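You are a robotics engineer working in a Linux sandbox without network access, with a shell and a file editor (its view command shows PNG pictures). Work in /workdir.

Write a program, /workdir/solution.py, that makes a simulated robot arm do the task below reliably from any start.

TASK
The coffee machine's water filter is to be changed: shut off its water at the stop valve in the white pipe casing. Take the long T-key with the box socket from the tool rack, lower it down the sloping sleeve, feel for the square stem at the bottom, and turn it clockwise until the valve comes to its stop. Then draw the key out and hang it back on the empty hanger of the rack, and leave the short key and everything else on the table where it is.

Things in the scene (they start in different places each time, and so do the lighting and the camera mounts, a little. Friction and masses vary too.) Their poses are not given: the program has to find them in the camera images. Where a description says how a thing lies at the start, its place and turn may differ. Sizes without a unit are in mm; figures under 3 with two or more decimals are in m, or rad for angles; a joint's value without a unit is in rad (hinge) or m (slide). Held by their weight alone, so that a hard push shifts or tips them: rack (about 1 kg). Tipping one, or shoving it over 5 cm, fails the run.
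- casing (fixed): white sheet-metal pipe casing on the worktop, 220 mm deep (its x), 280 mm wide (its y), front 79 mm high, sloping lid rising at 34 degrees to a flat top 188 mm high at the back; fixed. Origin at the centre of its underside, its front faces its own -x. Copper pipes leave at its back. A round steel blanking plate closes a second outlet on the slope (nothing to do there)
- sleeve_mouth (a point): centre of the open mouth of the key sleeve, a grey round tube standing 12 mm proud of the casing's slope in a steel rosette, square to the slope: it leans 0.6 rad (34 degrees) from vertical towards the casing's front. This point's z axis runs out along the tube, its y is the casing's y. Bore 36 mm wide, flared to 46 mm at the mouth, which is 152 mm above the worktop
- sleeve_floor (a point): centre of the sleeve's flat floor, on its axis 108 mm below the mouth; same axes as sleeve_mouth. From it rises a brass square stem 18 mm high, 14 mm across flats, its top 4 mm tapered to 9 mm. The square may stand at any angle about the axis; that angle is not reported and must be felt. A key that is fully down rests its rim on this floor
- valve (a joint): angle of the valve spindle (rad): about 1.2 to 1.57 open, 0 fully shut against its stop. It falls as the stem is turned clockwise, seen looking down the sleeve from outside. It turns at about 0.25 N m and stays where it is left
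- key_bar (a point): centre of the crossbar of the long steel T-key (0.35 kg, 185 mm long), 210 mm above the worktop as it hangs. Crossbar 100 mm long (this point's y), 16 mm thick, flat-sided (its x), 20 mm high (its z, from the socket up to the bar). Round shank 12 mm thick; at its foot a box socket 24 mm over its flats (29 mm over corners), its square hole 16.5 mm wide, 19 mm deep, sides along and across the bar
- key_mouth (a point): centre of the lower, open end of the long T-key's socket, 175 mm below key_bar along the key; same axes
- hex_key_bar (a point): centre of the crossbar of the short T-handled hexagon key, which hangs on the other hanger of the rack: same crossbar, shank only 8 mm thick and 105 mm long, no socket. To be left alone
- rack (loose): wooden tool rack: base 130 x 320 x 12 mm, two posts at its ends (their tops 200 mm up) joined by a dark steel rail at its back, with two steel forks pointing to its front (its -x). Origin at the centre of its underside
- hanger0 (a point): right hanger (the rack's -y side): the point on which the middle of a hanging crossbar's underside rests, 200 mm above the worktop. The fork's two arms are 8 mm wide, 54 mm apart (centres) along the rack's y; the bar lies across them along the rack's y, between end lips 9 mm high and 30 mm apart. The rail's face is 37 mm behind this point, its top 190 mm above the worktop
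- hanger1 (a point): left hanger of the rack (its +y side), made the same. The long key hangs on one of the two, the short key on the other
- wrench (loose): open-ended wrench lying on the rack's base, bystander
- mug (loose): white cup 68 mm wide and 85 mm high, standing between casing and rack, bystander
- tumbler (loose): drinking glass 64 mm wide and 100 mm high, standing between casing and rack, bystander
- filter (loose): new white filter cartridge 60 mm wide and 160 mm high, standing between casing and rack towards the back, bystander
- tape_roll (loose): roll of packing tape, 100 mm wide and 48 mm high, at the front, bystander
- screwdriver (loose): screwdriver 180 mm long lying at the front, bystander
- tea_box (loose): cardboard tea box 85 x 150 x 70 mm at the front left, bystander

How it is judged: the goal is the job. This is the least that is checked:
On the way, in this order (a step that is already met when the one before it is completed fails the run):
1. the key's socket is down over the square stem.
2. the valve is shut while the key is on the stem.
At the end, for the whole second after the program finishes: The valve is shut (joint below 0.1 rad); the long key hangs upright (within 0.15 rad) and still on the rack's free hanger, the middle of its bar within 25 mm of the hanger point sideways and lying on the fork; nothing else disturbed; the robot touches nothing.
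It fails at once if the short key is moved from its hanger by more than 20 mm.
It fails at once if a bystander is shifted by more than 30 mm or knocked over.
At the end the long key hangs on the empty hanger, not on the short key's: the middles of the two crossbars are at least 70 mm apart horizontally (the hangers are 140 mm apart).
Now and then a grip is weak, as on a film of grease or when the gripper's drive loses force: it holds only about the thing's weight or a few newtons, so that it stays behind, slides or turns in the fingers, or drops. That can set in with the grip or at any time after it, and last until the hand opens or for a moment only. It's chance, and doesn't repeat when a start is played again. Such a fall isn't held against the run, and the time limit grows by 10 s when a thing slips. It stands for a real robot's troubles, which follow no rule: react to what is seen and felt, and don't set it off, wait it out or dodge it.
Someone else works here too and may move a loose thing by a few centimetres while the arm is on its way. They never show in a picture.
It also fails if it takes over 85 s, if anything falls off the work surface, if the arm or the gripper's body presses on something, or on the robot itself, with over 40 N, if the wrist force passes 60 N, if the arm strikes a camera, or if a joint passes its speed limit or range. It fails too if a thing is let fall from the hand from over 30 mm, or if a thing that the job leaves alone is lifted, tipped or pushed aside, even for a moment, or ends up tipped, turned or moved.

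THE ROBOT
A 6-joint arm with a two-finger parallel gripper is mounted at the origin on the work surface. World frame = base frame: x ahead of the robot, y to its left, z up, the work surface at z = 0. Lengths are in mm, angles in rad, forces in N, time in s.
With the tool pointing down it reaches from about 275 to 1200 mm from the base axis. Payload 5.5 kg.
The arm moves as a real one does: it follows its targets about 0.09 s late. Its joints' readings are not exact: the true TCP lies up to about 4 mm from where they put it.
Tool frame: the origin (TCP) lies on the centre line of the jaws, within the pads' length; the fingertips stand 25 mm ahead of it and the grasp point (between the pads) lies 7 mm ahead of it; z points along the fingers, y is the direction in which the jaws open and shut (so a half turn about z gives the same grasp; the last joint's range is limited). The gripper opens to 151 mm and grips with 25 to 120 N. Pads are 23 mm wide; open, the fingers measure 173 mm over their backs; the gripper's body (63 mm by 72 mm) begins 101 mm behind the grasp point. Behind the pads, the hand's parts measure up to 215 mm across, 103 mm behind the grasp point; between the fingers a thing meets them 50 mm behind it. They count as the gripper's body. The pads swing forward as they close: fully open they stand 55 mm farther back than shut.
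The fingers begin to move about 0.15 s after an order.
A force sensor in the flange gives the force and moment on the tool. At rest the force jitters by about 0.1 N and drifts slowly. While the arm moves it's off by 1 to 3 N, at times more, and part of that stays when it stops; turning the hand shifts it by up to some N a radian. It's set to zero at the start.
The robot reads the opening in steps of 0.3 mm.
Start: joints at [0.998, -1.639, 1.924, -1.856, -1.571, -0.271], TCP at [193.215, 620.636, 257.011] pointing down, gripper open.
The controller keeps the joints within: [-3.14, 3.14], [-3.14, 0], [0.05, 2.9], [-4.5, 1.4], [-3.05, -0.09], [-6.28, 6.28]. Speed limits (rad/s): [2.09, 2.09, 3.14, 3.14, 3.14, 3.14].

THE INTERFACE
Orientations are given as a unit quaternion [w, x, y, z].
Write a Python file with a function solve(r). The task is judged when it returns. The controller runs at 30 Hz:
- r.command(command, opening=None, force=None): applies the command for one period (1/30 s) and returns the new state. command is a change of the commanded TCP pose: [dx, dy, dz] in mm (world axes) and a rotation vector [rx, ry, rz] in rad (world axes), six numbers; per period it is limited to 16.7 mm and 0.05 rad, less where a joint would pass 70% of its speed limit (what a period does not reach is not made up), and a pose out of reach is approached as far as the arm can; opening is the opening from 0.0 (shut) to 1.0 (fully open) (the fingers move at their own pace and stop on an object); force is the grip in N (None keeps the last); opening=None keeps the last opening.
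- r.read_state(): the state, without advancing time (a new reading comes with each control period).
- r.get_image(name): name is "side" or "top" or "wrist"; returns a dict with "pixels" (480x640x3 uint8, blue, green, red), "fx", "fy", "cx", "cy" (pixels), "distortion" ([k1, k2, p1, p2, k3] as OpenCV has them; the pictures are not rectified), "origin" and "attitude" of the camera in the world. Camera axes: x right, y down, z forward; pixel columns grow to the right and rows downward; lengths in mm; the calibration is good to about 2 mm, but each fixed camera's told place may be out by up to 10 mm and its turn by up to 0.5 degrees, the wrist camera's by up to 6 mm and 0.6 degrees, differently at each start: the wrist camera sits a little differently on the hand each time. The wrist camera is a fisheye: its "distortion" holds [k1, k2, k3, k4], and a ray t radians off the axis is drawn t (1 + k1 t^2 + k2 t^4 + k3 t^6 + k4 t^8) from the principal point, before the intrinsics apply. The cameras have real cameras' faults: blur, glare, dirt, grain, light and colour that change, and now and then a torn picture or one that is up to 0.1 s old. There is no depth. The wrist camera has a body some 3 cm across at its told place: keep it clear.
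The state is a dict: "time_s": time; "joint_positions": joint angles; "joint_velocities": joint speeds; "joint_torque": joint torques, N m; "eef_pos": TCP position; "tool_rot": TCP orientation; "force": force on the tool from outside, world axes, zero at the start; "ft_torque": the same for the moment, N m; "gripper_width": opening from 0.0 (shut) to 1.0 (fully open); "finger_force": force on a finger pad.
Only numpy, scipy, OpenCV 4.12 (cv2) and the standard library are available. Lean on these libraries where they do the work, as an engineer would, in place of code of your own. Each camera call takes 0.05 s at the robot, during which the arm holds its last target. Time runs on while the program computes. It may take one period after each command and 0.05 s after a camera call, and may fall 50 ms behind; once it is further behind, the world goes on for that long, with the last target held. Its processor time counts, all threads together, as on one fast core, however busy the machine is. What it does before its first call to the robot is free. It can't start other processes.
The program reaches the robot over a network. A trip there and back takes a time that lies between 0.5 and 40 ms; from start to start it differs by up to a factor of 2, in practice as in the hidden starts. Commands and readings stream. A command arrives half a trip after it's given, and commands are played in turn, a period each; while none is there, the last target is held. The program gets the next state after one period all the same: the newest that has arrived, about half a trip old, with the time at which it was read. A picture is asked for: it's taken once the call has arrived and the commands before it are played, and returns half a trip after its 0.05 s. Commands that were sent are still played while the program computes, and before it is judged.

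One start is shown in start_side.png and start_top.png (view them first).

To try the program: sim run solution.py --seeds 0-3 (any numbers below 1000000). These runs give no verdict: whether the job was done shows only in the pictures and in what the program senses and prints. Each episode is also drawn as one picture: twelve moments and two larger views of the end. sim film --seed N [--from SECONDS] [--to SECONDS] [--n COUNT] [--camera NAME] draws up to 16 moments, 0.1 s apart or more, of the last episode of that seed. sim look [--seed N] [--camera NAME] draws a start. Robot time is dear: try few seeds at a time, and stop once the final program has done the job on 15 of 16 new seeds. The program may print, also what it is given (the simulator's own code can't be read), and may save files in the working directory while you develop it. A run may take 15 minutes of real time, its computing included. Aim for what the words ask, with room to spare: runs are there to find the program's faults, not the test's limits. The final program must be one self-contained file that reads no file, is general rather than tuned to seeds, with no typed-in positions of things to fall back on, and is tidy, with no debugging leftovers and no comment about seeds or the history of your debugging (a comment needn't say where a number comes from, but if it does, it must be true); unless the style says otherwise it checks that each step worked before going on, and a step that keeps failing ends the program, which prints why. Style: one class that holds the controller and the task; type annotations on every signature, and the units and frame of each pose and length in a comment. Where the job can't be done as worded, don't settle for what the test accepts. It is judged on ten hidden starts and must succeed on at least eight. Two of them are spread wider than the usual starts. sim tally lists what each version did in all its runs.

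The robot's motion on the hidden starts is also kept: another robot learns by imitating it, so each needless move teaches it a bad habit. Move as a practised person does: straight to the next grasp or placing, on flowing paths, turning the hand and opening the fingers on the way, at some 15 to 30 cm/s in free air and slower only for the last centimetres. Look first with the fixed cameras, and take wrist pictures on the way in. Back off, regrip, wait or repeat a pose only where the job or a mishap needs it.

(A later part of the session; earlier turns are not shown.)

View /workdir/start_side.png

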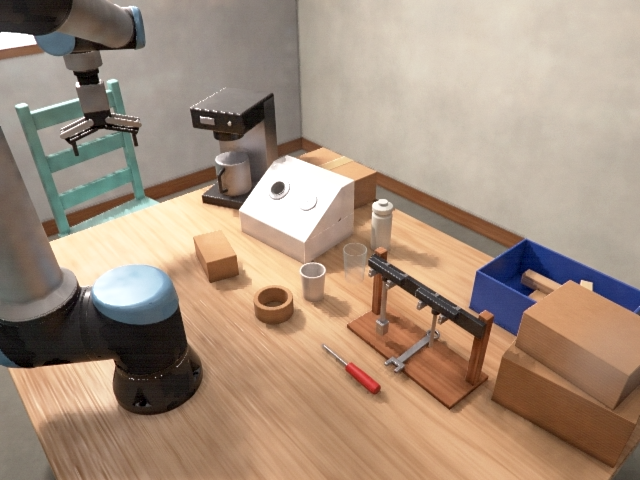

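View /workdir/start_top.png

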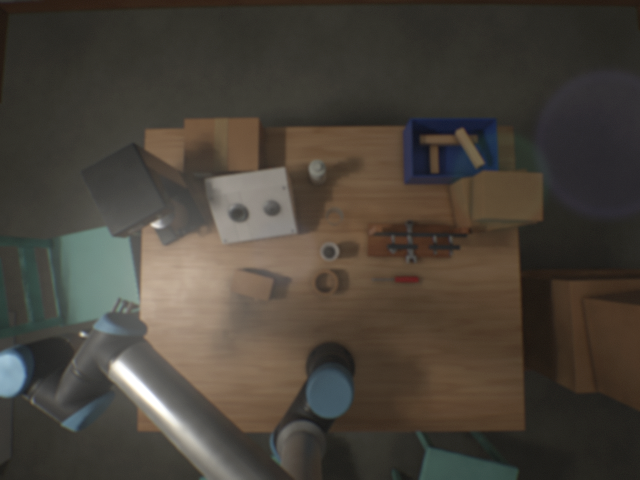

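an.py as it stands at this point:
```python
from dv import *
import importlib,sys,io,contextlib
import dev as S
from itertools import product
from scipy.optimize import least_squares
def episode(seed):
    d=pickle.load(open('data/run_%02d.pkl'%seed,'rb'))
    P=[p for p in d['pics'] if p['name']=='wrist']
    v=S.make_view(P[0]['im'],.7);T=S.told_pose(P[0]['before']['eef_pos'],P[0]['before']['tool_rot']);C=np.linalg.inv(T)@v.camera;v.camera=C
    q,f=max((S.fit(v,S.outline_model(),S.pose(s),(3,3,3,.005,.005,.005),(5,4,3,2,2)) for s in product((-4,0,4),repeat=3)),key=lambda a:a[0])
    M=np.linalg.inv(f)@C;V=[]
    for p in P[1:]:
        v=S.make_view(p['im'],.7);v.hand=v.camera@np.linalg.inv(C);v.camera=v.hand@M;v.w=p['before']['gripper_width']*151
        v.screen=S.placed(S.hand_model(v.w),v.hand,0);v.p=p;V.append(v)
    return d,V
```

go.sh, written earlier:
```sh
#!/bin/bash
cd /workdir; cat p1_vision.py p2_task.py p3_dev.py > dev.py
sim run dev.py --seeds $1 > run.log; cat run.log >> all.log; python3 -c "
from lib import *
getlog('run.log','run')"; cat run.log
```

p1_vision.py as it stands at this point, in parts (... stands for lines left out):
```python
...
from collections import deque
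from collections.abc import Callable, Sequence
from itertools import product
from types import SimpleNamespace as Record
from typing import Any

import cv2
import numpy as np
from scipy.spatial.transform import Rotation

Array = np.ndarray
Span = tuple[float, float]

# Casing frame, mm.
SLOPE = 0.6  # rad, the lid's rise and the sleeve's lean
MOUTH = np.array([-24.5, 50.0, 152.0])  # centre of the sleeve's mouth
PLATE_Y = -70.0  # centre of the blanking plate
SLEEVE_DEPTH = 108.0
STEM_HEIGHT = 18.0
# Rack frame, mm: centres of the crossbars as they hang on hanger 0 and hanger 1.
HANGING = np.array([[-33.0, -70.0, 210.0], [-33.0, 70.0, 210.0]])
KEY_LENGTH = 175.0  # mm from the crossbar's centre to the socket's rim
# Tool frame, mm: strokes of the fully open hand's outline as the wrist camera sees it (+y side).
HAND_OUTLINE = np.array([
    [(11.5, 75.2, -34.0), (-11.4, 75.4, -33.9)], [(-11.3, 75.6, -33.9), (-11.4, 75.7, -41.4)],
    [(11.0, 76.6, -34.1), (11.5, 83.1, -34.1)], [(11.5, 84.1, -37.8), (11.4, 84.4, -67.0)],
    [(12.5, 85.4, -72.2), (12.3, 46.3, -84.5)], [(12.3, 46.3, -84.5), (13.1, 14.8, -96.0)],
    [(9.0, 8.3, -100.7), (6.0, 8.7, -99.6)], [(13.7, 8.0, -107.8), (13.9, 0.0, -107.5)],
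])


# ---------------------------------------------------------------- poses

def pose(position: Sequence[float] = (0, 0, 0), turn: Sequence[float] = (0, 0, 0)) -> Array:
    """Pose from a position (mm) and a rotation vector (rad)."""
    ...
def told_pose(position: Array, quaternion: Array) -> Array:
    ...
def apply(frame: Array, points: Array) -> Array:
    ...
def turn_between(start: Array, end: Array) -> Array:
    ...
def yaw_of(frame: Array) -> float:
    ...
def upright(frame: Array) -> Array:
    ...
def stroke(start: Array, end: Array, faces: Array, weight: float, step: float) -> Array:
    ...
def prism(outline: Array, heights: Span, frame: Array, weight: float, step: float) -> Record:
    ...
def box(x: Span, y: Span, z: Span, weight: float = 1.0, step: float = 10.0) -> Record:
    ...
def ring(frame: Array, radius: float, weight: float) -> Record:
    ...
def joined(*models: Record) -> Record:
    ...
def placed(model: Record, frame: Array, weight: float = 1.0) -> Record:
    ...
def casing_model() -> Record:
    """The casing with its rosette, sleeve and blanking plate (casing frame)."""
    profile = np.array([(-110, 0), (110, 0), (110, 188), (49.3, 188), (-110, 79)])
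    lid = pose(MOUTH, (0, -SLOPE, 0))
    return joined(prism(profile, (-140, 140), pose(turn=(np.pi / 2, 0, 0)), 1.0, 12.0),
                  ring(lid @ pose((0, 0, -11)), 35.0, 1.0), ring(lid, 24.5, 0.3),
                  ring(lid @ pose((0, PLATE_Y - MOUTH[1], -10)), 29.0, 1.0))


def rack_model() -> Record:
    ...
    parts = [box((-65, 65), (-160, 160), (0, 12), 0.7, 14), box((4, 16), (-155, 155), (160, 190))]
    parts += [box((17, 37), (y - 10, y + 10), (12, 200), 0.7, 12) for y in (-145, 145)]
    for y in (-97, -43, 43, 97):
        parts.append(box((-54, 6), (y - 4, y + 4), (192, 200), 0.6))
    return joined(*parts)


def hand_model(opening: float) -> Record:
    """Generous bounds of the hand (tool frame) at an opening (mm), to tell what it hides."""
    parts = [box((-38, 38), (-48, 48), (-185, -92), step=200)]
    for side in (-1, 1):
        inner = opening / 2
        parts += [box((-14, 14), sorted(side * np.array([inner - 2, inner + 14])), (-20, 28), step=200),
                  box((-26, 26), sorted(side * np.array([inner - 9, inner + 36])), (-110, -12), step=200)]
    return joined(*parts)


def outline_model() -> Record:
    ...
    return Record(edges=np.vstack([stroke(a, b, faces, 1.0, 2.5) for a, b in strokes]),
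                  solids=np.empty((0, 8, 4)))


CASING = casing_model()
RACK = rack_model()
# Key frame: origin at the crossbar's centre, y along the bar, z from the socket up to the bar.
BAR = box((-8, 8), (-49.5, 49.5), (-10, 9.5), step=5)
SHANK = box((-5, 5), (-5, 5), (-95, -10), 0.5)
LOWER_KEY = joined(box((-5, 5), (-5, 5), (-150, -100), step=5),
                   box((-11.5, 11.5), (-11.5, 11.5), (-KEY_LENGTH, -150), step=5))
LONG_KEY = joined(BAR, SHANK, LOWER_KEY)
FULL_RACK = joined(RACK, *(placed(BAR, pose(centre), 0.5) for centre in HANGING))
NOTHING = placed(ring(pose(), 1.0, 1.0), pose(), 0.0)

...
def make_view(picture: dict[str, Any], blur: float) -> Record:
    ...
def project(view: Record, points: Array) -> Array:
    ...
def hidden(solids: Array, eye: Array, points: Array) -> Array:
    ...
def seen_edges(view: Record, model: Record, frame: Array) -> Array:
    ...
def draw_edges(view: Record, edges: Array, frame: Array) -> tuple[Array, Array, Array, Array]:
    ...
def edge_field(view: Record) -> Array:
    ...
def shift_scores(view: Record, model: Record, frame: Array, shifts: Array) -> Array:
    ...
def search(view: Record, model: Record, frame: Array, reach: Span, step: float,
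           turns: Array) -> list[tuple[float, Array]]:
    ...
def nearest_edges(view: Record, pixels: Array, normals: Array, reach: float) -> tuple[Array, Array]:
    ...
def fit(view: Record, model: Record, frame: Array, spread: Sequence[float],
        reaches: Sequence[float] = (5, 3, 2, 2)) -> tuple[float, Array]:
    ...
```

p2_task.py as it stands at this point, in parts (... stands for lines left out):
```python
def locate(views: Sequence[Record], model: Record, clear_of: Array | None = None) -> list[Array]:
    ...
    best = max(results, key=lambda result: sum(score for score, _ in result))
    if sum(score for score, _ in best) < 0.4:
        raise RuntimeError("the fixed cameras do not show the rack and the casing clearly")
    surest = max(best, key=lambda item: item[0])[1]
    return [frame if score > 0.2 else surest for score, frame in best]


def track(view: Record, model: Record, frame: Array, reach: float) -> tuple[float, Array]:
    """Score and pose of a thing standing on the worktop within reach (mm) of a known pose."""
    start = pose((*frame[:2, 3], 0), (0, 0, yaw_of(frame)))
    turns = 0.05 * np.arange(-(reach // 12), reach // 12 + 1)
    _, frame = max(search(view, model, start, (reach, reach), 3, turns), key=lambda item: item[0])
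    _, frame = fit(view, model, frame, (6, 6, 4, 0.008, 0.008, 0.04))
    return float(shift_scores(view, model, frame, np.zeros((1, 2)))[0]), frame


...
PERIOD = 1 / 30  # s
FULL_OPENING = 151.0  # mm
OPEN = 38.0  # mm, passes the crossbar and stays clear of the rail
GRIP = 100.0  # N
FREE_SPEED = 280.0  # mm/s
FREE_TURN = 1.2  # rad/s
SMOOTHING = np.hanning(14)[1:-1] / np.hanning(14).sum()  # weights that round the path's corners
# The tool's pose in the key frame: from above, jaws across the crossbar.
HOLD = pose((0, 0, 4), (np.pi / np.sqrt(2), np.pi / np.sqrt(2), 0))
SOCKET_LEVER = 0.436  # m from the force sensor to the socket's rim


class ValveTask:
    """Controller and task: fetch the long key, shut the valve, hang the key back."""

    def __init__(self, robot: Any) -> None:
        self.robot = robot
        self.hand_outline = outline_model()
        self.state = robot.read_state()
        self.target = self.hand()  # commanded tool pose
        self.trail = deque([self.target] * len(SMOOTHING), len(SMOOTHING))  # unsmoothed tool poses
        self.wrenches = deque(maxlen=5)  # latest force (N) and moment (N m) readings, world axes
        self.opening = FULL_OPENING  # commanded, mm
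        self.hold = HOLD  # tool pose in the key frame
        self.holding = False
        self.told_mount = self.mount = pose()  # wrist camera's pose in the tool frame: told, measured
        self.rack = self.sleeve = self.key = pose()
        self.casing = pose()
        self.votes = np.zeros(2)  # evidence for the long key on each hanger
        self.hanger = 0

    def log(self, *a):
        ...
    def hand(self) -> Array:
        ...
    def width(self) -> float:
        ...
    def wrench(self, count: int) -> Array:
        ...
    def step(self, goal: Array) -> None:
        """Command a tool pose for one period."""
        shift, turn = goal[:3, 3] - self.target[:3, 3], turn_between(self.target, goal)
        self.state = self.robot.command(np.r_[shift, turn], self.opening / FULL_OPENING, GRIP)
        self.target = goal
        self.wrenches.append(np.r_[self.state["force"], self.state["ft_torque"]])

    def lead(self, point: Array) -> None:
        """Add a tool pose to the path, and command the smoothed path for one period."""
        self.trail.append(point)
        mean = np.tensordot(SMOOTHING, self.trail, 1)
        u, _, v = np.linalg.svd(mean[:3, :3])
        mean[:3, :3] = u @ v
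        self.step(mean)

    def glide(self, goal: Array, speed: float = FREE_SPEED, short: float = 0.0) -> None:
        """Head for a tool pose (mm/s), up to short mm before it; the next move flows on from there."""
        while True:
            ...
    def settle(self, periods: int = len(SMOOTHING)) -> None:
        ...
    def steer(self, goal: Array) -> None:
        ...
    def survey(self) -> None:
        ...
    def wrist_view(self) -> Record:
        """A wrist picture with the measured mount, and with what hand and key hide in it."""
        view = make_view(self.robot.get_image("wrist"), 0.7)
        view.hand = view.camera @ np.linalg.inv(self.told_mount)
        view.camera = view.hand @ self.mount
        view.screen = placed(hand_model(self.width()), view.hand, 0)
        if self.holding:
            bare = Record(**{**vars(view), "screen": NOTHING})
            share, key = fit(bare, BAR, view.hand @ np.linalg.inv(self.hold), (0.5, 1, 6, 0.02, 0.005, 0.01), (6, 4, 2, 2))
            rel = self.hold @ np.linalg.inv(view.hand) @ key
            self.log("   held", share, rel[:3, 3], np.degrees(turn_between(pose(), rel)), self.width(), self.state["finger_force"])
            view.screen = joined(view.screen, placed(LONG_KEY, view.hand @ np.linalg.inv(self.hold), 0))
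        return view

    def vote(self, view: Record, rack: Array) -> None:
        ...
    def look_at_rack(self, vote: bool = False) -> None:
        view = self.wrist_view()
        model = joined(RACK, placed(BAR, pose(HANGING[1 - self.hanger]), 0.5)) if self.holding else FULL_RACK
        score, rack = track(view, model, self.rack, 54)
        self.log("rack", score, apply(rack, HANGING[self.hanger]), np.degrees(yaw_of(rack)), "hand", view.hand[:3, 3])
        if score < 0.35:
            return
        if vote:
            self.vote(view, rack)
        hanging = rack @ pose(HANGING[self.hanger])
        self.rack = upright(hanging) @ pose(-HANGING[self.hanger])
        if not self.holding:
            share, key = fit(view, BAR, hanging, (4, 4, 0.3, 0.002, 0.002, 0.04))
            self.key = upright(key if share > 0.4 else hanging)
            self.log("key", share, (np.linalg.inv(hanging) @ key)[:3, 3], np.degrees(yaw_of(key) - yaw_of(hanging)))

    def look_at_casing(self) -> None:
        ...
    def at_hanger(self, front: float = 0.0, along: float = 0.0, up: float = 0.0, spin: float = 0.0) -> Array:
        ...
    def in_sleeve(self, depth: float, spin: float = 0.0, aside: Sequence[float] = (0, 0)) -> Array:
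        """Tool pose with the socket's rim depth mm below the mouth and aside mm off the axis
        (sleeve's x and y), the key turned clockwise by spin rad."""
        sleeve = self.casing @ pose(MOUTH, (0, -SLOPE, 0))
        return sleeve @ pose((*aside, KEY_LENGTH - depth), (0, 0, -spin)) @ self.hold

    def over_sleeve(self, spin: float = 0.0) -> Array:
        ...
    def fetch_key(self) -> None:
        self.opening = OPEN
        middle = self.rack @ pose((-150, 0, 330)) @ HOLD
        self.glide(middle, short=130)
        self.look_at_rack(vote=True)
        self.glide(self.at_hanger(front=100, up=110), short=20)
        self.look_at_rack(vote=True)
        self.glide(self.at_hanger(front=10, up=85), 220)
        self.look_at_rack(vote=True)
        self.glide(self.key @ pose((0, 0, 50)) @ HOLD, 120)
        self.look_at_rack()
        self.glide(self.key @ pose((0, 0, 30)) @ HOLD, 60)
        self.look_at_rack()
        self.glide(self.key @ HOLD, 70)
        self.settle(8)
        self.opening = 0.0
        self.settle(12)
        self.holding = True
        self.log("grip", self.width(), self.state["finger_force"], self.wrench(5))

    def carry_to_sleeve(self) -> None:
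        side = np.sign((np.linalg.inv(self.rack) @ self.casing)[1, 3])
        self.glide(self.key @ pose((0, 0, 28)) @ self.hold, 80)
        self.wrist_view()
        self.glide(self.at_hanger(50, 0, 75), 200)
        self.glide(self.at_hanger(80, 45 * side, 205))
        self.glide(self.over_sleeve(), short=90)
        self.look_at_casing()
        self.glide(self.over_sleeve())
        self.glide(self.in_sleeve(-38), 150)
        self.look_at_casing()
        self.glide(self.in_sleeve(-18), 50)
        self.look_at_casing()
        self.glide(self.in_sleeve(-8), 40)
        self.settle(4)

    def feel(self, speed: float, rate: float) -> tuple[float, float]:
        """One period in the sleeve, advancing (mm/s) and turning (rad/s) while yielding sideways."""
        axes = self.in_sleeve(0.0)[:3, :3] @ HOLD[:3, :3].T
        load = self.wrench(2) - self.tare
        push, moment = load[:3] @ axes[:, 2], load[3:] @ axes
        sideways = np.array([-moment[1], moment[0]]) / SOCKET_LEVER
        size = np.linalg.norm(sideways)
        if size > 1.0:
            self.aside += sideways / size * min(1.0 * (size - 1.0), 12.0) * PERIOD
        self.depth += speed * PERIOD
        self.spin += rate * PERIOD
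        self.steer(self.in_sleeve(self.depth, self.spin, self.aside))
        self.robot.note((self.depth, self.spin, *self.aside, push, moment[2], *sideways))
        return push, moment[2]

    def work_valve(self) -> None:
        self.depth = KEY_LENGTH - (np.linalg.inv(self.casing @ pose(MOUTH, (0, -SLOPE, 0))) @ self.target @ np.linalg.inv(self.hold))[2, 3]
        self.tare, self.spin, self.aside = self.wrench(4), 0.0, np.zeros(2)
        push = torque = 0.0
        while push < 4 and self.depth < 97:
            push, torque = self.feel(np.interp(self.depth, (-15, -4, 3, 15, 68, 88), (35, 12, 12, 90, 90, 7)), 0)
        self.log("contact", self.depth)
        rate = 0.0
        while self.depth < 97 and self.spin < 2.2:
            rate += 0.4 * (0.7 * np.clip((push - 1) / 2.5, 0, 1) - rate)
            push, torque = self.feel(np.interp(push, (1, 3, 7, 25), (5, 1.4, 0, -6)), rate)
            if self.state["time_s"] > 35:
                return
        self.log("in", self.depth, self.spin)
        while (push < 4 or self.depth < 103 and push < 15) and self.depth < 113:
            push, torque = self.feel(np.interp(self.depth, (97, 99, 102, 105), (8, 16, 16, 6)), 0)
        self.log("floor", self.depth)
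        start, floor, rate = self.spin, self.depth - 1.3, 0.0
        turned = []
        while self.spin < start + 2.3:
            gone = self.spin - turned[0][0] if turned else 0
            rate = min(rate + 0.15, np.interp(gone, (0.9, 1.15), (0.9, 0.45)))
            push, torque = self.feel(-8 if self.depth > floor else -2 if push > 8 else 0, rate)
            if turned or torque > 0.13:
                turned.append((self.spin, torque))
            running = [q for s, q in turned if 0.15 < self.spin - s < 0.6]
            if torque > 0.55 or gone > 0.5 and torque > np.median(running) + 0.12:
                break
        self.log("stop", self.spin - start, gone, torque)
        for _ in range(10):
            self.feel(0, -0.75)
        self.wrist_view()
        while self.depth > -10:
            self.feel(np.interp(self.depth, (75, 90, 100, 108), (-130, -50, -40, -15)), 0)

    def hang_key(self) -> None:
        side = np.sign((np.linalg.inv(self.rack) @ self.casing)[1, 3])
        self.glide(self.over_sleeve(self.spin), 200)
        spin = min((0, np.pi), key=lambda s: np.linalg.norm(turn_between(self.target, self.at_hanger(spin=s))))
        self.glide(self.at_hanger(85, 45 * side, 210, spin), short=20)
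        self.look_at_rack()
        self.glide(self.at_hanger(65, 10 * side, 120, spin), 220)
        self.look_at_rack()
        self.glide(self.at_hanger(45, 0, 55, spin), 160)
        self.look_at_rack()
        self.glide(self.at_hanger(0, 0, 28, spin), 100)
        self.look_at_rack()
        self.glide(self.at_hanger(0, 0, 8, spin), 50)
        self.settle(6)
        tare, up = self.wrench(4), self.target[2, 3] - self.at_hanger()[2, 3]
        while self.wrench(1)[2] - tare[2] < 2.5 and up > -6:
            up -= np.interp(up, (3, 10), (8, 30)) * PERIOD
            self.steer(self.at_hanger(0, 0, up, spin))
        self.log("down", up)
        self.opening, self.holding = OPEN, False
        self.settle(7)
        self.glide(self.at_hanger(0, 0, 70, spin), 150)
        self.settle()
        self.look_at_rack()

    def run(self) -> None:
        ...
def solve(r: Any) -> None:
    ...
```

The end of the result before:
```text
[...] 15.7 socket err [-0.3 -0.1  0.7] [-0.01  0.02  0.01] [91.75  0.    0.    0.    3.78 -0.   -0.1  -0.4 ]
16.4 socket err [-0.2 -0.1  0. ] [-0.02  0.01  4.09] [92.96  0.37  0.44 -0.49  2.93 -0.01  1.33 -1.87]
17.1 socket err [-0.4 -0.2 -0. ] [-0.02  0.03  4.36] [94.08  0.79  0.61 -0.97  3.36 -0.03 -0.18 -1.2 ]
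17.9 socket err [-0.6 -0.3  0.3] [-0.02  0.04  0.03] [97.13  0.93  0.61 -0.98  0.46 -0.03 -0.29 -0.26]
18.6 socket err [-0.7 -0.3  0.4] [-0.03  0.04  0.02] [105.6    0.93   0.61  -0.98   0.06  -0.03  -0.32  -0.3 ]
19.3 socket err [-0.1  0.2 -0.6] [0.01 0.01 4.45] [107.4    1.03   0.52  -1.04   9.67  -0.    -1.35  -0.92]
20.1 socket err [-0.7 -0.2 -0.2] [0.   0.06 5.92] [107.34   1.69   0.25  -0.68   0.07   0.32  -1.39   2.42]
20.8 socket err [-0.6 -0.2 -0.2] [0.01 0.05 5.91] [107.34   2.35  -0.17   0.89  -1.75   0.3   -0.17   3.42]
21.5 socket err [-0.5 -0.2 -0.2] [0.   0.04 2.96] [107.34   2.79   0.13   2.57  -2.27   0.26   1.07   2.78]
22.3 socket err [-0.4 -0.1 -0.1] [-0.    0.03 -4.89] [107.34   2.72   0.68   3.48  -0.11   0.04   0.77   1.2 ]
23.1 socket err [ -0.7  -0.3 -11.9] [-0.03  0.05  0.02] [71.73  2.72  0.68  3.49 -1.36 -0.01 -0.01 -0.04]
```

```bash
cd /workdir; cat > t5.py <<'E'
from an import *
def ends(n=8):
    f=np.array([(0,0,1),(0,0,-1)])
    return S.Record(edges=np.vstack([S.stroke(np.array([-5,49.5,-9.5]),np.array([5,49.5,-9.5]),f,1,1.2),S.stroke(np.array([-5,-49,9.5]),np.array([5,-49,9.5]),f,1,1.2)]),solids=np.empty((0,8,4)))
E=ends().edges
for seed in range(5):
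    d,V=episode(seed)
    for v in V:
        if v.w>14: continue
        key=v.hand@np.linalg.inv(S.HOLD);o=[]
        for e in (E[:8],E[8:]):
            zs=np.arange(-26,26.1,.5)
            P=(e[None,:,:3]+zs[:,None,None]*np.array([0,0,1.])) if e[0,1]<0 else (e[None,:,:3]+zs[:,None,None]*np.array([0,.3,0.]))
            px=S.project(v,S.apply(key,P.reshape(-1,3))).reshape(len(zs),-1,2).astype(np.float32)
            pr=cv2.remap(v.tone,px,None,cv2.INTER_LINEAR).mean(1);g=np.linalg.norm(pr[4:]-pr[:-4],axis=1);sg=(pr[4:]-pr[:-4]).sum(1);k=g.argmax()
            g2=g.copy();g2[max(0,k-8):k+8]=0
            o.append('%5.1f g %.2f sign %+.0f second %.2f@%5.1f'%(zs[k+2],g[k],np.sign(sg[k]),g2.max(),zs[g2.argmax()+2]))
        print(seed,'%.1f'%v.p['before']['time_s'],'w %.1f'%v.w,' | '.join(o))
E
python3 t5.py
```

```text
0 6.3 w 11.8  -4.0 g 0.31 sign -1 second 0.23@-12.5 |  -3.5 g 1.00 sign +1 second 0.07@  0.5
0 7.6 w 11.8 -10.0 g 0.31 sign +1 second 0.27@ -4.0 |  -3.5 g 0.82 sign +1 second 0.05@ -9.0
0 8.5 w 11.8 -10.0 g 0.42 sign +1 second 0.41@ -4.0 |  -3.5 g 0.69 sign +1 second 0.08@ 25.0
0 9.0 w 11.8 -10.0 g 0.45 sign +1 second 0.39@ -4.0 |  -3.5 g 0.77 sign +1 second 0.10@ 14.5
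0 17.8 w 11.8   8.0 g 0.24 sign +1 second 0.20@ -1.0 |  -3.5 g 0.77 sign +1 second 0.09@  2.0
0 20.0 w 11.8   5.0 g 0.27 sign +1 second 0.22@  9.0 |  -5.0 g 0.16 sign +1 second 0.07@ -1.0
0 20.6 w 11.8   8.0 g 0.23 sign +1 second 0.23@ -3.5 |  -5.0 g 0.31 sign +1 second 0.08@ -1.0
0 21.1 w 11.8   8.0 g 0.34 sign +1 second 0.33@ -3.5 |  -5.0 g 0.25 sign +1 second 0.06@ -1.0
0 21.7 w 11.8  -1.0 g 0.33 sign +1 second 0.26@-10.0 |   7.5 g 0.25 sign -1 second 0.21@ -4.0
1 7.4 w 11.8   6.5 g 0.26 sign +1 second 0.19@ -2.0 |  25.0 g 0.77 sign -1 second 0.67@ -2.5
1 9.4 w 10.4  10.0 g 0.22 sign +1 second 0.08@  5.5 |  -7.5 g 0.92 sign +1 second 0.29@ 12.5
1 10.2 w 10.4  19.0 g 0.04 sign -1 second 0.04@ 12.5 |  -7.5 g 1.66 sign +1 second 0.60@  4.0
1 10.8 w 10.4  -5.5 g 0.02 sign -1 second 0.01@ 24.5 |  -7.5 g 1.83 sign +1 second 0.41@ 14.0
1 19.1 w 10.4  -7.5 g 0.87 sign +1 second 0.51@  1.0 |  -7.5 g 0.74 sign +1 second 0.58@ -0.5
1 22.0 w 10.4  10.0 g 0.52 sign +1 second 0.28@  5.5 |  -7.5 g 1.73 sign +1 second 0.10@ 16.0
1 22.5 w 10.4  10.0 g 0.74 sign +1 second 0.37@  5.5 |  -7.5 g 1.57 sign +1 second 0.05@ -0.5
1 23.0 w 10.4  10.0 g 0.82 sign +1 second 0.35@  1.0 |  -7.5 g 1.22 sign +1 second 0.07@ -3.5
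1 23.6 w 10.4  10.0 g 0.46 sign +1 second 0.29@  0.5 |  -7.5 g 1.39 sign +1 second 0.08@ -3.5
2 6.4 w 11.8 -19.5 g 0.37 sign +1 second 0.25@  2.0 |  -1.0 g 0.96 sign +1 second 0.94@ 25.0
2 8.7 w 11.5 -17.0 g 0.44 sign +1 second 0.37@-11.0 |  -0.5 g 0.82 sign +1 second 0.25@ 22.5
2 9.6 w 11.5 -16.5 g 0.58 sign +1 second 0.47@-11.0 |  -0.5 g 0.52 sign +1 second 0.30@  5.5
2 10.2 w 11.5 -16.5 g 0.54 sign +1 second 0.34@-11.0 |  16.5 g 0.57 sign +1 second 0.31@ -1.0
2 11.1 w 11.5 -16.5 g 0.55 sign +1 second 0.38@  2.0 |  25.0 g 0.37 sign +1 second 0.33@ -1.0
2 28.6 w 11.5 -16.5 g 0.13 sign -1 second 0.12@ -7.5 |  -0.5 g 0.76 sign -1 second 0.14@  3.5
2 29.2 w 11.5   2.0 g 0.33 sign +1 second 0.16@ -2.5 |   1.0 g 0.66 sign -1 second 0.05@  5.0
2 29.7 w 11.5   2.0 g 0.32 sign +1 second 0.18@ -7.5 |   1.0 g 0.46 sign -1 second 0.12@  5.0
2 30.3 w 11.5  -7.5 g 0.20 sign +1 second 0.12@  2.0 |   1.0 g 0.30 sign -1 second 0.06@ -3.5
2 31.2 w 11.5  -7.5 g 0.16 sign +1 second 0.09@-16.5 |   1.0 g 0.26 sign -1 second 0.06@ -3.5
3 8.1 w 11.5  -6.0 g 0.65 sign -1 second 0.56@-12.0 |  -2.5 g 0.65 sign +1 second 0.15@ 25.0
3 10.8 w 11.5 -12.0 g 0.67 sign +1 second 0.41@ -6.0 |  -2.5 g 1.04 sign +1 second 0.21@  3.0
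3 11.6 w 11.5 -15.0 g 0.64 sign +1 second 0.53@ -6.0 |  -3.5 g 1.36 sign +1 second 0.70@  7.5
3 12.2 w 11.5 -15.0 g 0.69 sign +1 second 0.50@ -6.0 |  23.0 g 0.94 sign -1 second 0.65@ -2.5
3 22.3 w 11.5   2.5 g 0.63 sign +1 second 0.52@  6.5 |  -2.5 g 0.56 sign -1 second 0.15@ 25.0
3 26.2 w 11.5   5.5 g 0.52 sign +1 second 0.23@  1.0 |  15.0 g 0.79 sign +1 second 0.53@ -4.5
3 26.7 w 11.5   6.0 g 0.46 sign +1 second 0.30@  1.5 |  -4.5 g 0.60 sign +1 second 0.29@  9.5
3 27.2 w 11.5   6.0 g 0.68 sign +1 second 0.31@  1.5 |  -4.0 g 0.74 sign +1 second 0.32@ 25.0
3 27.8 w 11.5  -3.5 g 0.21 sign +1 second 0.18@  6.0 |  -2.5 g 0.65 sign -1 second 0.60@ 25.0
4 6.0 w 11.2  -2.0 g 0.40 sign -1 second 0.38@-11.5 |  -5.5 g 0.97 sign +1 second 0.91@ 24.5
4 8.1 w 11.2  -8.0 g 0.51 sign +1 second 0.42@ -2.0 |  -5.5 g 1.33 sign +1 second 0.88@ 24.5
4 8.9 w 11.2  -8.0 g 0.67 sign +1 second 0.59@ -2.0 |  24.5 g 0.93 sign -1 second 0.47@ -5.5
4 9.5 w 9.3  -5.5 g 0.49 sign +1 second 0.38@  0.5 |  20.5 g 0.96 sign +1 second 0.87@ 24.5
4 32.9 w 9.3   3.5 g 0.50 sign +1 second 0.46@ 10.0 |  23.5 g 1.27 sign -1 second 1.26@-11.0
4 35.9 w 9.3   3.5 g 0.51 sign +1 second 0.31@  7.5 |  25.0 g 1.19 sign -1 second 0.67@-11.0
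4 36.5 w 9.3   3.5 g 0.53 sign +1 second 0.33@  7.5 |  24.0 g 1.27 sign -1 second 0.48@-11.0
4 37.0 w 9.3   3.5 g 0.53 sign +1 second 0.36@ 12.5 |  23.5 g 1.34 sign -1 second 0.40@-11.0
4 37.6 w 9.3   3.5 g 0.54 sign +1 second 0.28@  7.5 |  23.5 g 1.52 sign -1 second 0.31@-11.0
```

```bash
cd /workdir; cat > t6.py <<'E'
from an import *
A=[];B=[]
for seed in range(5):
    d,V=episode(seed)
    i=[k for k,v in enumerate(V) if v.w<14][0]
    g=[s for s in d['log'] if s['op']==0][10];key=S.told_pose(g['eef_pos'],g['tool_rot'])@np.linalg.inv(S.HOLD)
    v=V[i-1] if seed!=2 else V[i-2];v.screen=S.NOTHING;u=V[i+1];u.screen=S.NOTHING
    print(v.hand[:3,3],key[:3,3])
    A.append(overlay(v.p['im'],v,[(S.BAR,key,(0,255,0))],S,(275,200,55,135),7))
    B.append(overlay(u.p['im'],u,[(S.BAR,u.hand@np.linalg.inv(S.HOLD),(0,255,0))],S,(275,200,55,135),7))
mont(A+B,5)
E
python3 t6.py
```

View /workdir/pics/a.png

```text
[531.927 119.744 256.519] [534.045 118.644 208.655]
[ 581.057 -201.273  256.069] [ 583.222 -202.564  208.915]
[523.678 262.116 259.093] [525.681 261.263 209.525]
[ 543.824 -336.36   264.237] [ 546.437 -336.754  210.218]
[516.274 266.351 259.527] [517.251 263.977 210.783]
```

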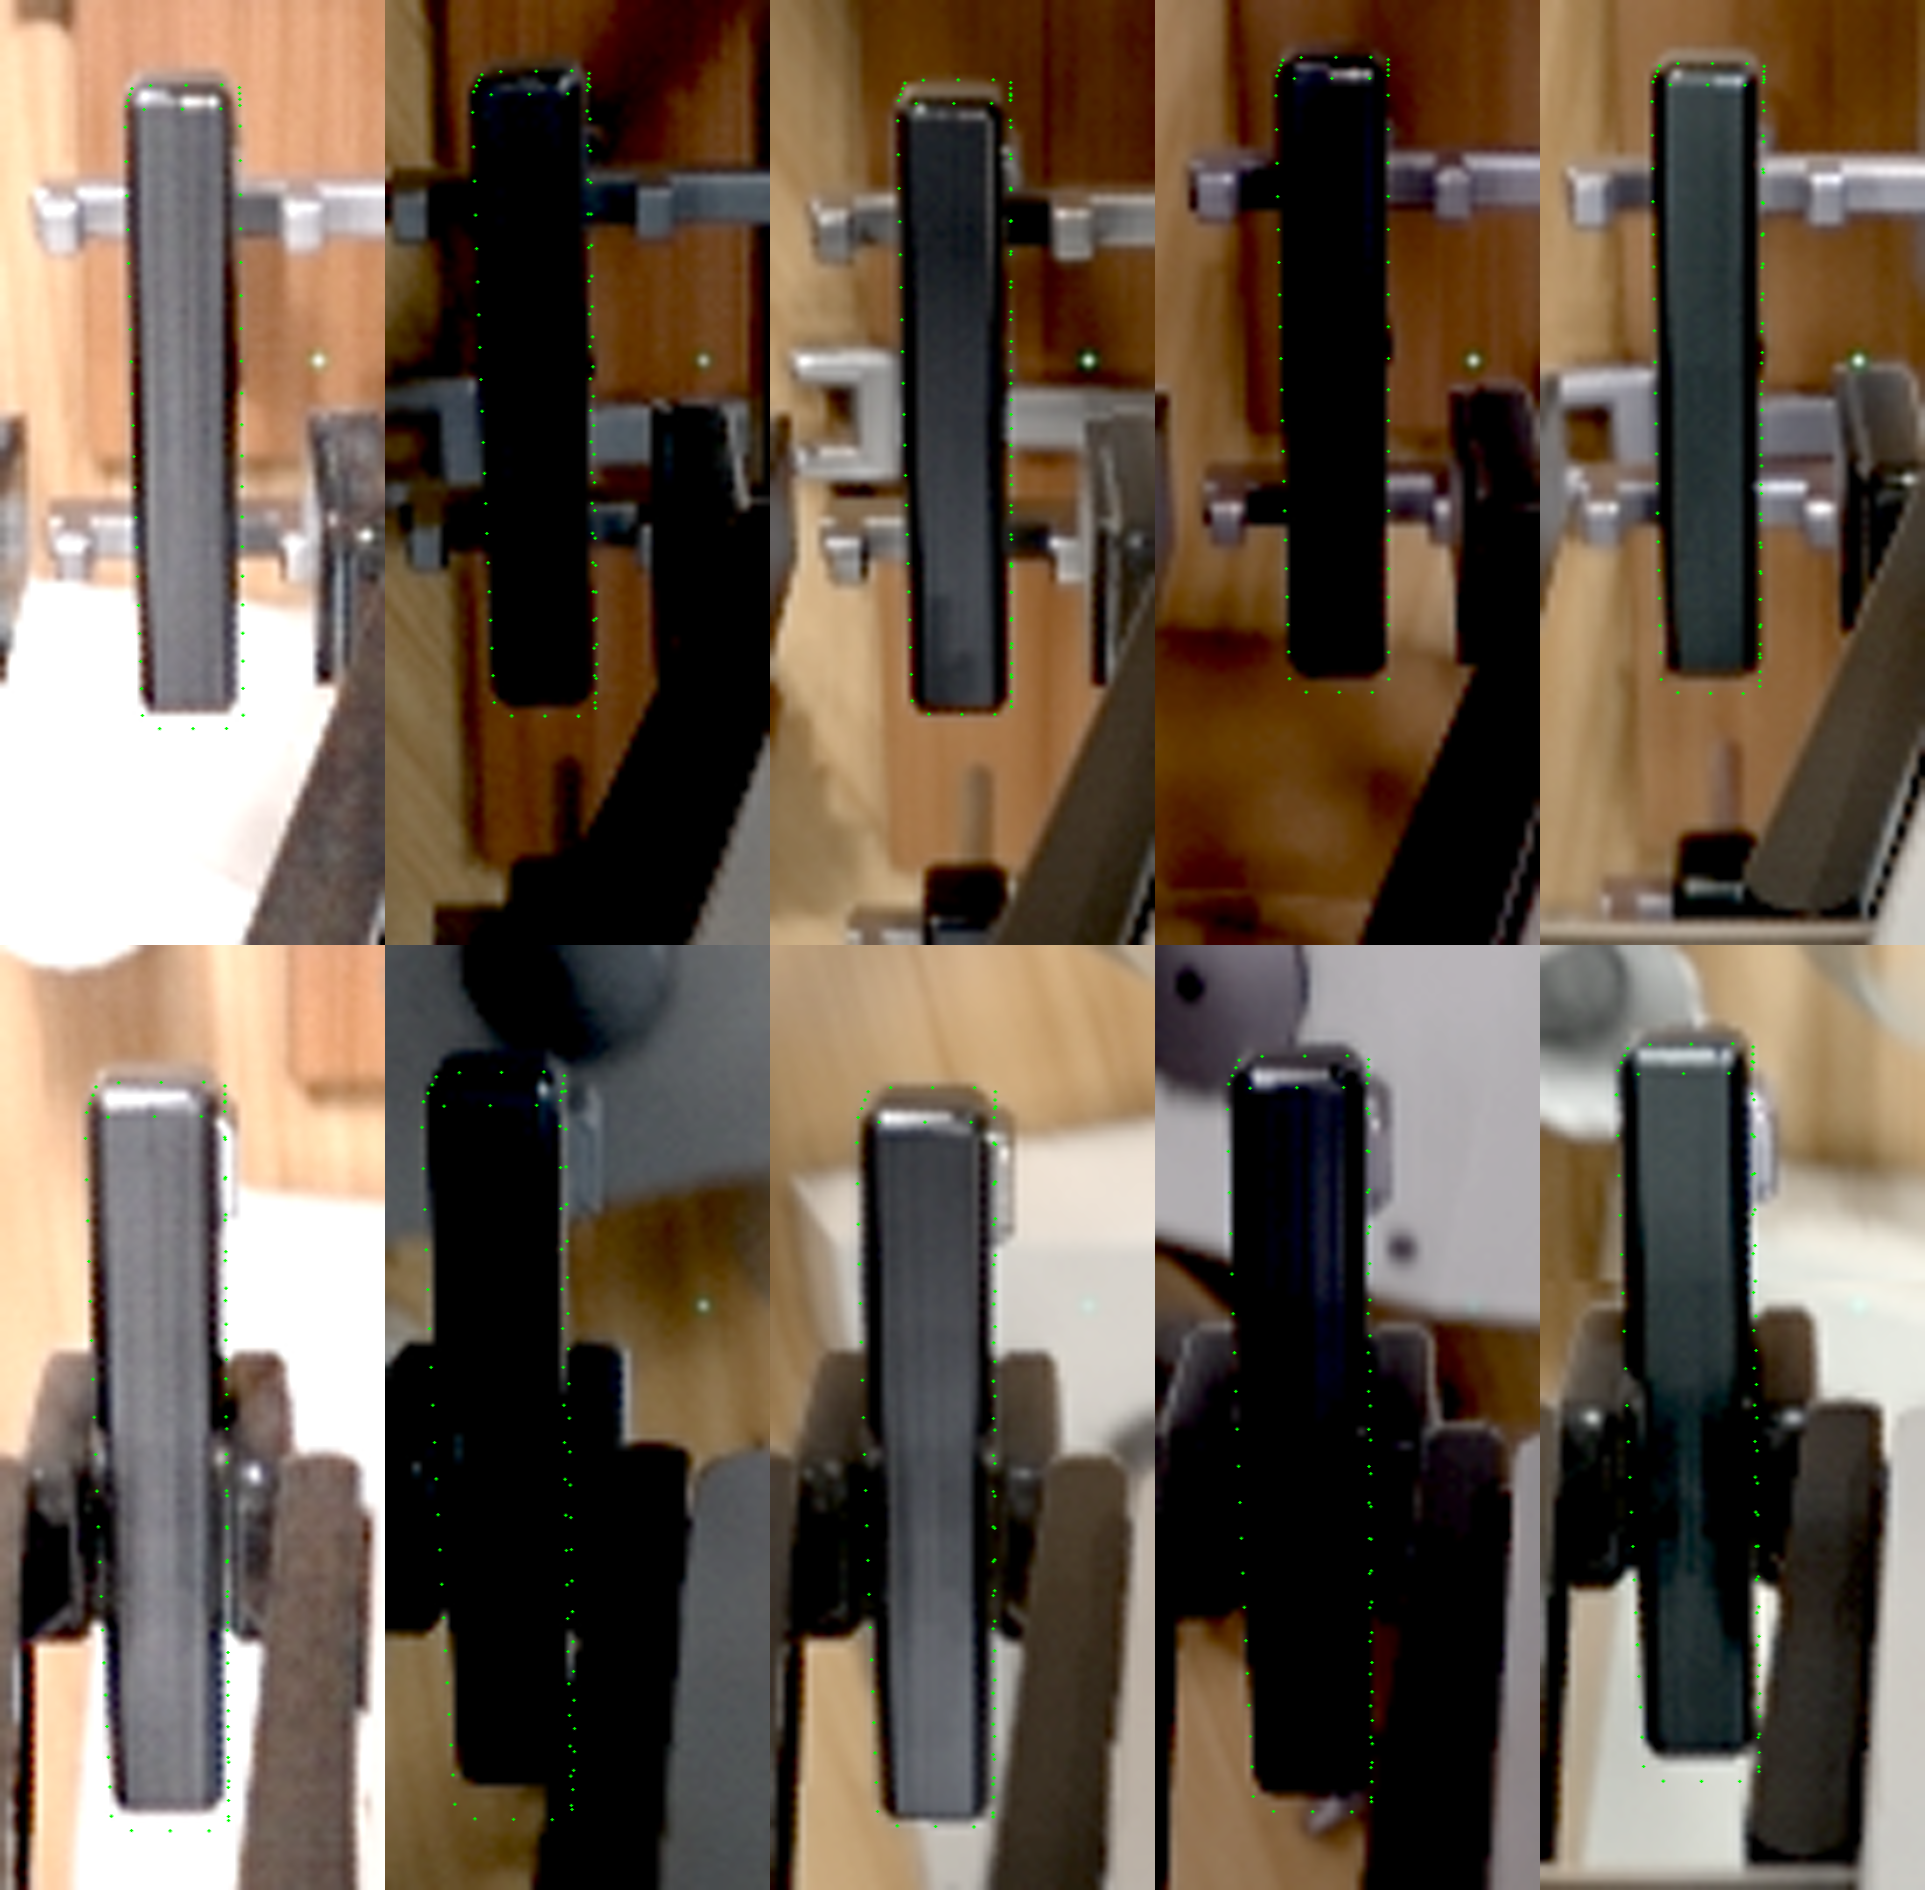

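```bash
cd /workdir; python3 - <<'E'
t=open('p1_vision.py').read()
t=t.replace("BAR = box((-8, 8), (-49.5, 49.5), (-10, 9.5), step=5)\n","BAR = bar_model()\n")
t=t.replace("def hand_model(",'''def bar_model() -> Record:
    """A key's crossbar (key frame). Its end faces mirror the table, so only their top edges count."""
    bar = box((-7.7, 7.7), (-49.2, 49.2), (-10, 9.5), step=4)
    at_end = np.abs(bar.edges[:, 1]) > 49
    bar.edges[~at_end, 12] = 0.6
    bar.edges = bar.edges[~at_end | (bar.edges[:, 2] > 9)]
    return bar


def hand_model(''').replace("35.0, 1.0), ring(lid, 24.5","35.0, 2.0), ring(lid, 24.5")
t=t.replace("""    [(11.5, 75.2, -34.0), (-11.4, 75.4, -33.9)], [(-11.3, 75.6, -33.9), (-11.4, 75.7, -41.4)],
    [(11.0, 76.6, -34.1), (11.5, 83.1, -34.1)], [(11.5, 84.1, -37.8), (11.4, 84.4, -67.0)],
    [(12.5, 85.4, -72.2), (12.3, 46.3, -84.5)], [(12.3, 46.3, -84.5), (13.1, 14.8, -96.0)],
    [(9.0, 8.3, -100.7), (6.0, 8.7, -99.6)], [(13.7, 8.0, -107.8), (13.9, 0.0, -107.5)],
""","""    [(12.2, 75.2, -34.0), (-10.7, 75.4, -33.9)], [(-10.6, 75.6, -33.9), (-10.7, 75.7, -41.4)],
    [(11.7, 76.6, -34.1), (12.2, 83.1, -34.1)], [(12.2, 84.1, -37.8), (12.1, 84.4, -67.0)],
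    [(13.2, 85.4, -72.2), (13.0, 46.3, -84.5)], [(13.0, 46.3, -84.5), (13.8, 14.8, -96.0)],
    [(9.7, 8.3, -100.7), (6.7, 8.7, -99.6)], [(14.4, 8.0, -107.8), (14.6, 0.0, -107.5)],
""")
open('p1_vision.py','w').write(t)

t=open('p2_task.py').read()
t=t.replace("def track(",'''def bar_slide(view: Record, key: Array) -> float | None:
    """How far (mm along the shank, up positive) the held crossbar's far end shows from a key pose."""
    slides = np.arange(-24, 16, 0.5)
    points = np.array([(x, -49.2, 9.5 + slide) for slide in slides for x in (-4, -2, 0, 2)])
    pixels = project(view, apply(key, points)).reshape(len(slides), -1, 2).astype(np.float32)
    profile = cv2.remap(view.tone, pixels, None, cv2.INTER_LINEAR)
    contrast = np.median(np.linalg.norm(profile[4:] - profile[:-4], axis=2), axis=1)
    peaks, _ = find_peaks(contrast, height=max(0.14, 0.4 * contrast.max()))
    return float(slides[peaks[0] + 2]) if len(peaks) else None


def track(''')
t=t.replace("HOLD = pose((0, 0, 4),","HOLD = pose((0, 0, 2),")
t=t.replace("SOCKET_LEVER =","SAG = 2.5  # mm that the socket hangs downhill when the key leans like the sleeve\nSOCKET_LEVER =")
t=t.replace("pose((*aside, KEY_LENGTH - depth)","pose((aside[0] + SAG, aside[1], KEY_LENGTH - depth)")
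a=t.index("            bare = Record");b=t.index("            view.screen = joined(")
t=t[:a]+'''            slide = bar_slide(view, view.hand @ np.linalg.inv(HOLD))
            self.log("   held", str(slide), self.width(), self.state["finger_force"])
            if slide is not None and abs(self.width() - self.held_width) > 0.6:
                self.hold = pose((0, 0, -slide)) @ HOLD
'''+t[b:]
t=t.replace("""            share, key = fit(view, BAR""","""            view.screen = NOTHING
            share, key = fit(view, BAR""")
t=t.replace("""        self.wrenches.append(np.r_[self.state["force"], self.state["ft_torque"]])
""","""        self.wrenches.append(np.r_[self.state["force"], self.state["ft_torque"]])
        if self.holding:
            now = np.array([self.width(), self.state["finger_force"]])
            if np.any(abs(now - self.last) > (0.7, 12)):
                self.log("EVENT", now, self.state["eef_pos"])
                self.last = now
            if self.width() < 2:
                self.holding = False
                self.settle(20)
                for n in ("wrist", "side", "top"):
                    self.robot.get_image(n)
                raise RuntimeError("lost")
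""").replace("""        self.holding = True
""","""        self.holding, self.held_width = True, self.width()
        self.last = np.array([self.width(), self.state["finger_force"]])
""")
t=t.replace("""        self.glide(self.key @ pose((0, 0, 28)) @ self.hold, 80)
        self.wrist_view()
        self.glide(self.at_hanger(50, 0, 75), 200)""","""        self.glide(self.key @ pose((0, 0, 45)) @ self.hold, 110)
        self.wrist_view()
        self.glide(self.at_hanger(50, 0, 85), 200)""")
t=t.replace("""        self.glide(self.in_sleeve(-38), 150)
        self.look_at_casing()
        self.glide(self.in_sleeve(-18), 50)
        self.look_at_casing()
        self.glide(self.in_sleeve(-8), 40)
        self.settle(4)
""","""        self.glide(self.in_sleeve(-45), 170)
        self.glide(self.in_sleeve(-28), 80)
        self.look_at_casing()
        self.glide(self.in_sleeve(-15), 45)
        self.look_at_casing()
        self.glide(self.in_sleeve(-6), 35)
        self.settle(2)
""")
a=t.index("    def feel");b=t.index("    def hang_key")
t=t[:a]+'''    def feel(self, speed: float, rate: float) -> tuple[float, float]:
        """One period in the sleeve, advancing (mm/s) and turning (rad/s) while yielding sideways."""
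        axes = self.sleeve()[:3, :3]
        load = self.wrench(2) - self.tare
        push, moment = load[:3] @ axes[:, 2], load[3:] @ axes
        sideways = np.array([-moment[1], moment[0]]) / SOCKET_LEVER
        size = np.linalg.norm(sideways)
        if size > 0.6:
            self.aside += sideways / size * min(2.5 * (size - 0.6), 12.0) * PERIOD
        if size > 0.9 and speed > 0 and self.depth < 80 and self.centring is None:
            self.centring = 3.0 * sideways / size
            self.log("wall", self.depth, sideways)
        if self.centring is not None:
            self.aside += 0.15 * self.centring
            self.centring *= 0.85
        self.depth += speed * PERIOD
        self.spin += rate * PERIOD
        self.steer(self.in_sleeve(self.depth, self.spin, self.aside))
        self.robot.note((self.depth, self.spin, *self.aside, push, moment[2], *sideways))
        return push, moment[2]

    def sleeve(self) -> Array:
        return self.casing @ pose(MOUTH, (0, -SLOPE, 0))

    def work_valve(self) -> None:
        self.depth = KEY_LENGTH - (np.linalg.inv(self.sleeve()) @ self.target @ np.linalg.inv(self.hold))[2, 3]
        self.tare, self.spin, self.aside, self.centring = self.wrench(4), 0.0, np.zeros(2), None
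        push = torque = 0.0
        while self.depth < 88:
            speed = np.interp(self.depth, (-15, -4, 2, 14, 70, 88), (35, 13, 13, 100, 100, 8))
            push, torque = self.feel(speed * np.interp(push, (3, 7, 15), (1, 0, -0.3)), 0)
            if self.state["time_s"] > 30:
                raise RuntimeError("stuck in the bore")
        rate, touched = 0.0, False
        while not (push > 5 and self.depth > 103.5) and self.depth < 113:
            free = np.interp(self.depth, (95, 98, 102, 105), (7, 16, 16, 7))
            if push > 3 and not touched:
                touched = True
                self.log("contact", self.depth)
            firm = 7 if self.depth < 96.5 else 14
            rate += 0.4 * (np.interp(torque, (0.1, 0.2), (0.8, -0.3)) * np.clip((push - 1.2) / 2.5, 0, 1) - rate)
            push, torque = self.feel(np.interp(push, (1.2, 3, firm, 25), (free, 1.6, 0, -6)), rate)
            if self.state["time_s"] > 35:
                raise RuntimeError("not seated")
        self.log("floor", self.depth, self.spin)
        start, floor, rate = self.spin, self.depth - 1.3, 0.0
        turned = []
        while self.spin < start + 2.3:
            gone = self.spin - turned[0][0] if turned else 0
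            rate = min(rate + 0.15, np.interp(gone, (0.9, 1.15), (0.9, 0.5)))
            push, torque = self.feel(-10 if self.depth > floor else -2 if push > 8 else 0, rate)
            if turned or torque > 0.1:
                turned.append((self.spin, torque))
            running = [q for s, q in turned if 0.1 < self.spin - s < 0.4]
            if torque > 0.55 or gone > 0.5 and torque > np.median(running) + 0.11:
                break
        self.log("stop", self.spin - start, gone, torque, np.median(running) if running else 0)
        for _ in range(10):
            self.feel(0, -0.75)
        level = np.pi * round(self.spin / np.pi)
        while self.depth > -10:
            rate = np.clip(5 * (level - self.spin), -1.3, 1.3) * np.interp(self.depth, (70, 83), (1, 0))
            self.feel(np.interp(self.depth, (75, 90, 100, 108), (-130, -60, -45, -20)), rate)
        self.spin = level

'''+t[b:]
t=t.replace("self.rack = self.sleeve = self.key","self.rack = self.key")
open('p2_task.py','w').write(t)
E
sed -i 's/^from scipy.spatial.transform import Rotation/from scipy.signal import find_peaks\n&/' p1_vision.py
./go.sh 0,5-10,12 | grep -v " key \|drawn\| rack \|casing\|vote\|printed\|KEY\|survey" | sed 's/peaks.*limit)://'
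```

```text
seed 0: ran (26.25 s, 1.21 s of it while the program computed)
   {'wrist_N': 17.87, 'joint_speed': 0.69}
    6.01 grip 12.06 101.79 [-3.76  0.37  7.88  0.06  0.62  0.  ]
    6.44    held -0.5 12.06 101.19
    7.65    held -1.5 12.06 101.22
    8.66    held 0.0 12.06 101.29
    9.07    held 0.0 12.06 101.31
    13.02 contact 97.75
    14.78 floor 111.63 0.33
    17.58 stop 2.06 1.52 0.3 0.14
    20.32    held 0.0 12.06 101.35
    20.87    held -1.5 12.06 101.35
    21.38    held -1.5 12.06 101.37
    21.98    held -0.5 12.06 101.35
    23.73 down -2.32
seed 5: ran (27.09 s, 1.2 s of it while the program computed)
   {'wrist_N': 21.01, 'joint_speed': 0.43}
    7.02 grip 12.34 101.84 [0.14 0.72 6.52 0.36 0.32 0.01]
    7.32 EVENT [ 11.5  105.61] [ 482.17 -240.82  213.6 ]
    7.45    held 0.0 11.5 105.37
    9.53    held 0.0 11.5 105.6
    10.52    held 0.0 11.5 105.65
    11.00    held 0.0 11.5 105.66
    16.15 contact 110.38
    16.18 floor 110.43 0.03
    17.82 stop 1.39 0.93 0.56 0.53
    21.32    held 0.0 11.5 105.59
    21.90    held -0.5 11.5 105.58
    22.45    held 0.0 11.5 105.58
    23.06    held 0.0 11.5 105.56
    24.51 down -0.17
seed 6: ran (26.13 s, 1.29 s of it while the program computed)
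   {'wrist_N': 16.87, 'joint_speed': 0.48}
    5.72 grip 12.06 101.77 [-2.88  0.2   8.02 -0.11  0.59 -0.03]
    6.16    held -1.0 12.06 101.0
    8.33    held -1.5 12.06 101.0
    9.28 EVENT [13.18 80.16] [ 439.23 -153.12  346.33]
    9.28    held -1.5 13.18 80.16
    9.38 EVENT [11.21 97.7 ] [ 437.61 -152.64  335.36]
    9.68    held -6.0 10.93 107.98
    13.30 contact 96.54
    13.67 EVENT [ 10.93 110.38] [ 512.24 -175.18  221.78]
    15.80 floor 113.08 0.58
    16.50 stop 0.56 0.52 0.51 0.17
    20.20    held -6.5 10.93 107.92
    20.78    held -6.0 10.93 107.92
    21.30    held -6.0 10.93 107.92
    21.91    held -6.0 10.93 107.9
    23.62 down -1.24
seed 7: ran (30.56 s, 1.41 s of it while the program computed)
   {'wrist_N': 19.68, 'joint_speed': 0.44}
    7.71 grip 12.06 102.0 [-1.03  2.13  8.01  0.6   0.43 -0.  ]
    8.14    held -0.5 12.06 101.13
    10.92    held -0.5 12.06 101.16
    11.89    held -0.5 12.06 101.23
    12.40    held -0.5 12.06 101.24
    15.78 contact 93.96
    17.95 floor 108.75 0.54
    20.68 stop 2.04 1.47 0.37 0.22
    24.82    held -2.0 12.06 101.29
    25.40    held -2.0 12.06 101.29
    25.92    held -1.0 12.06 101.3
    26.53    held -1.0 12.06 101.27
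    28.04 down -0.43
seed 8: ran (25.54 s, 1.22 s of it while the program computed)
   {'wrist_N': 17.77, 'joint_speed': 0.55}
    5.86 grip 12.06 101.74 [ 1.5  -0.28  7.19  0.04  0.41  0.03]
    6.29    held 0.0 12.06 101.06
    7.07 EVENT [ 10.93 108.71] [415.31 145.49 312.84]
    8.10    held -4.0 10.93 108.76
    9.05    held -3.5 10.93 108.82
    9.53    held -3.5 10.93 108.83
    14.57 contact 109.56
    14.61 floor 109.61 0.03
    16.77 stop 1.59 1.4 0.43 0.24
    19.98    held -4.0 10.93 108.7
    20.56    held -3.5 10.93 108.7
    21.07    held -3.5 10.93 108.7
    21.73    held -3.5 10.93 108.67
    23.04 down 0.63
seed 9: ran (28.92 s, 1.14 s of it while the program computed)
   {'wrist_N': 17.99, 'joint_speed': 0.43}
    7.12 grip 11.78 102.4 [-0.19  1.72  5.1   0.12  0.08 -0.02]
    7.56    held 0.0 11.78 101.33
    9.89    held 0.0 11.78 101.35
    10.87    held 0.0 11.78 101.43
    11.30    held 0.0 11.78 101.43
    15.03 contact 96.14
    16.70 floor 110.29 0.25
    19.37 stop 1.98 1.47 0.58 0.43
    23.13    held -0.5 11.78 101.47
    23.71    held -0.5 11.78 101.47
    24.24    held 0.0 11.78 101.5
    24.84    held -0.5 11.78 101.47
    26.42 down -0.97
seed 10: ran (26.96 s, 1.28 s of it while the program computed)
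   {'wrist_N': 21.78, 'joint_speed': 0.41}
    5.58 grip 12.06 102.02 [-1.64 -2.1   6.62 -0.15  0.7  -0.06]
    6.02    held -1.0 11.78 101.27
    8.37    held -1.0 11.78 101.26
    9.32    held -1.0 11.78 101.34
    9.73    held 9.5 11.78 101.36
    14.72 contact 109.45
    14.75 floor 109.5 0.01
    17.22 stop 1.87 1.39 0.52 0.35
    21.08    held -2.5 11.78 101.38
    21.71    held None 11.78 101.38
    22.23    held None 11.78 101.38
    22.84    held None 11.78 101.38
    24.43 down -1.5
seed 12: ran (27.93 s, 1.19 s of it while the program computed)
   {'wrist_N': 11.15, 'joint_speed': 0.44}
    6.76 grip 12.34 101.38 [-1.18 -0.27  7.73  0.36  0.49  0.04]
    7.19    held 2.5 12.34 100.79
    9.11    held 1.5 12.34 100.79
    10.06    held 3.0 12.34 100.84
    10.53    held 12.0 12.34 100.85
    16.01 floor 113.14 0.0
    18.68 stop 2.32 0 0.01 0
    22.11    held 1.0 12.34 100.87
    22.65    held 1.0 12.34 100.88
    23.17    held 1.0 12.34 100.91
    23.77    held 1.0 12.34 100.9
    25.42 down -1.52
8 run
```

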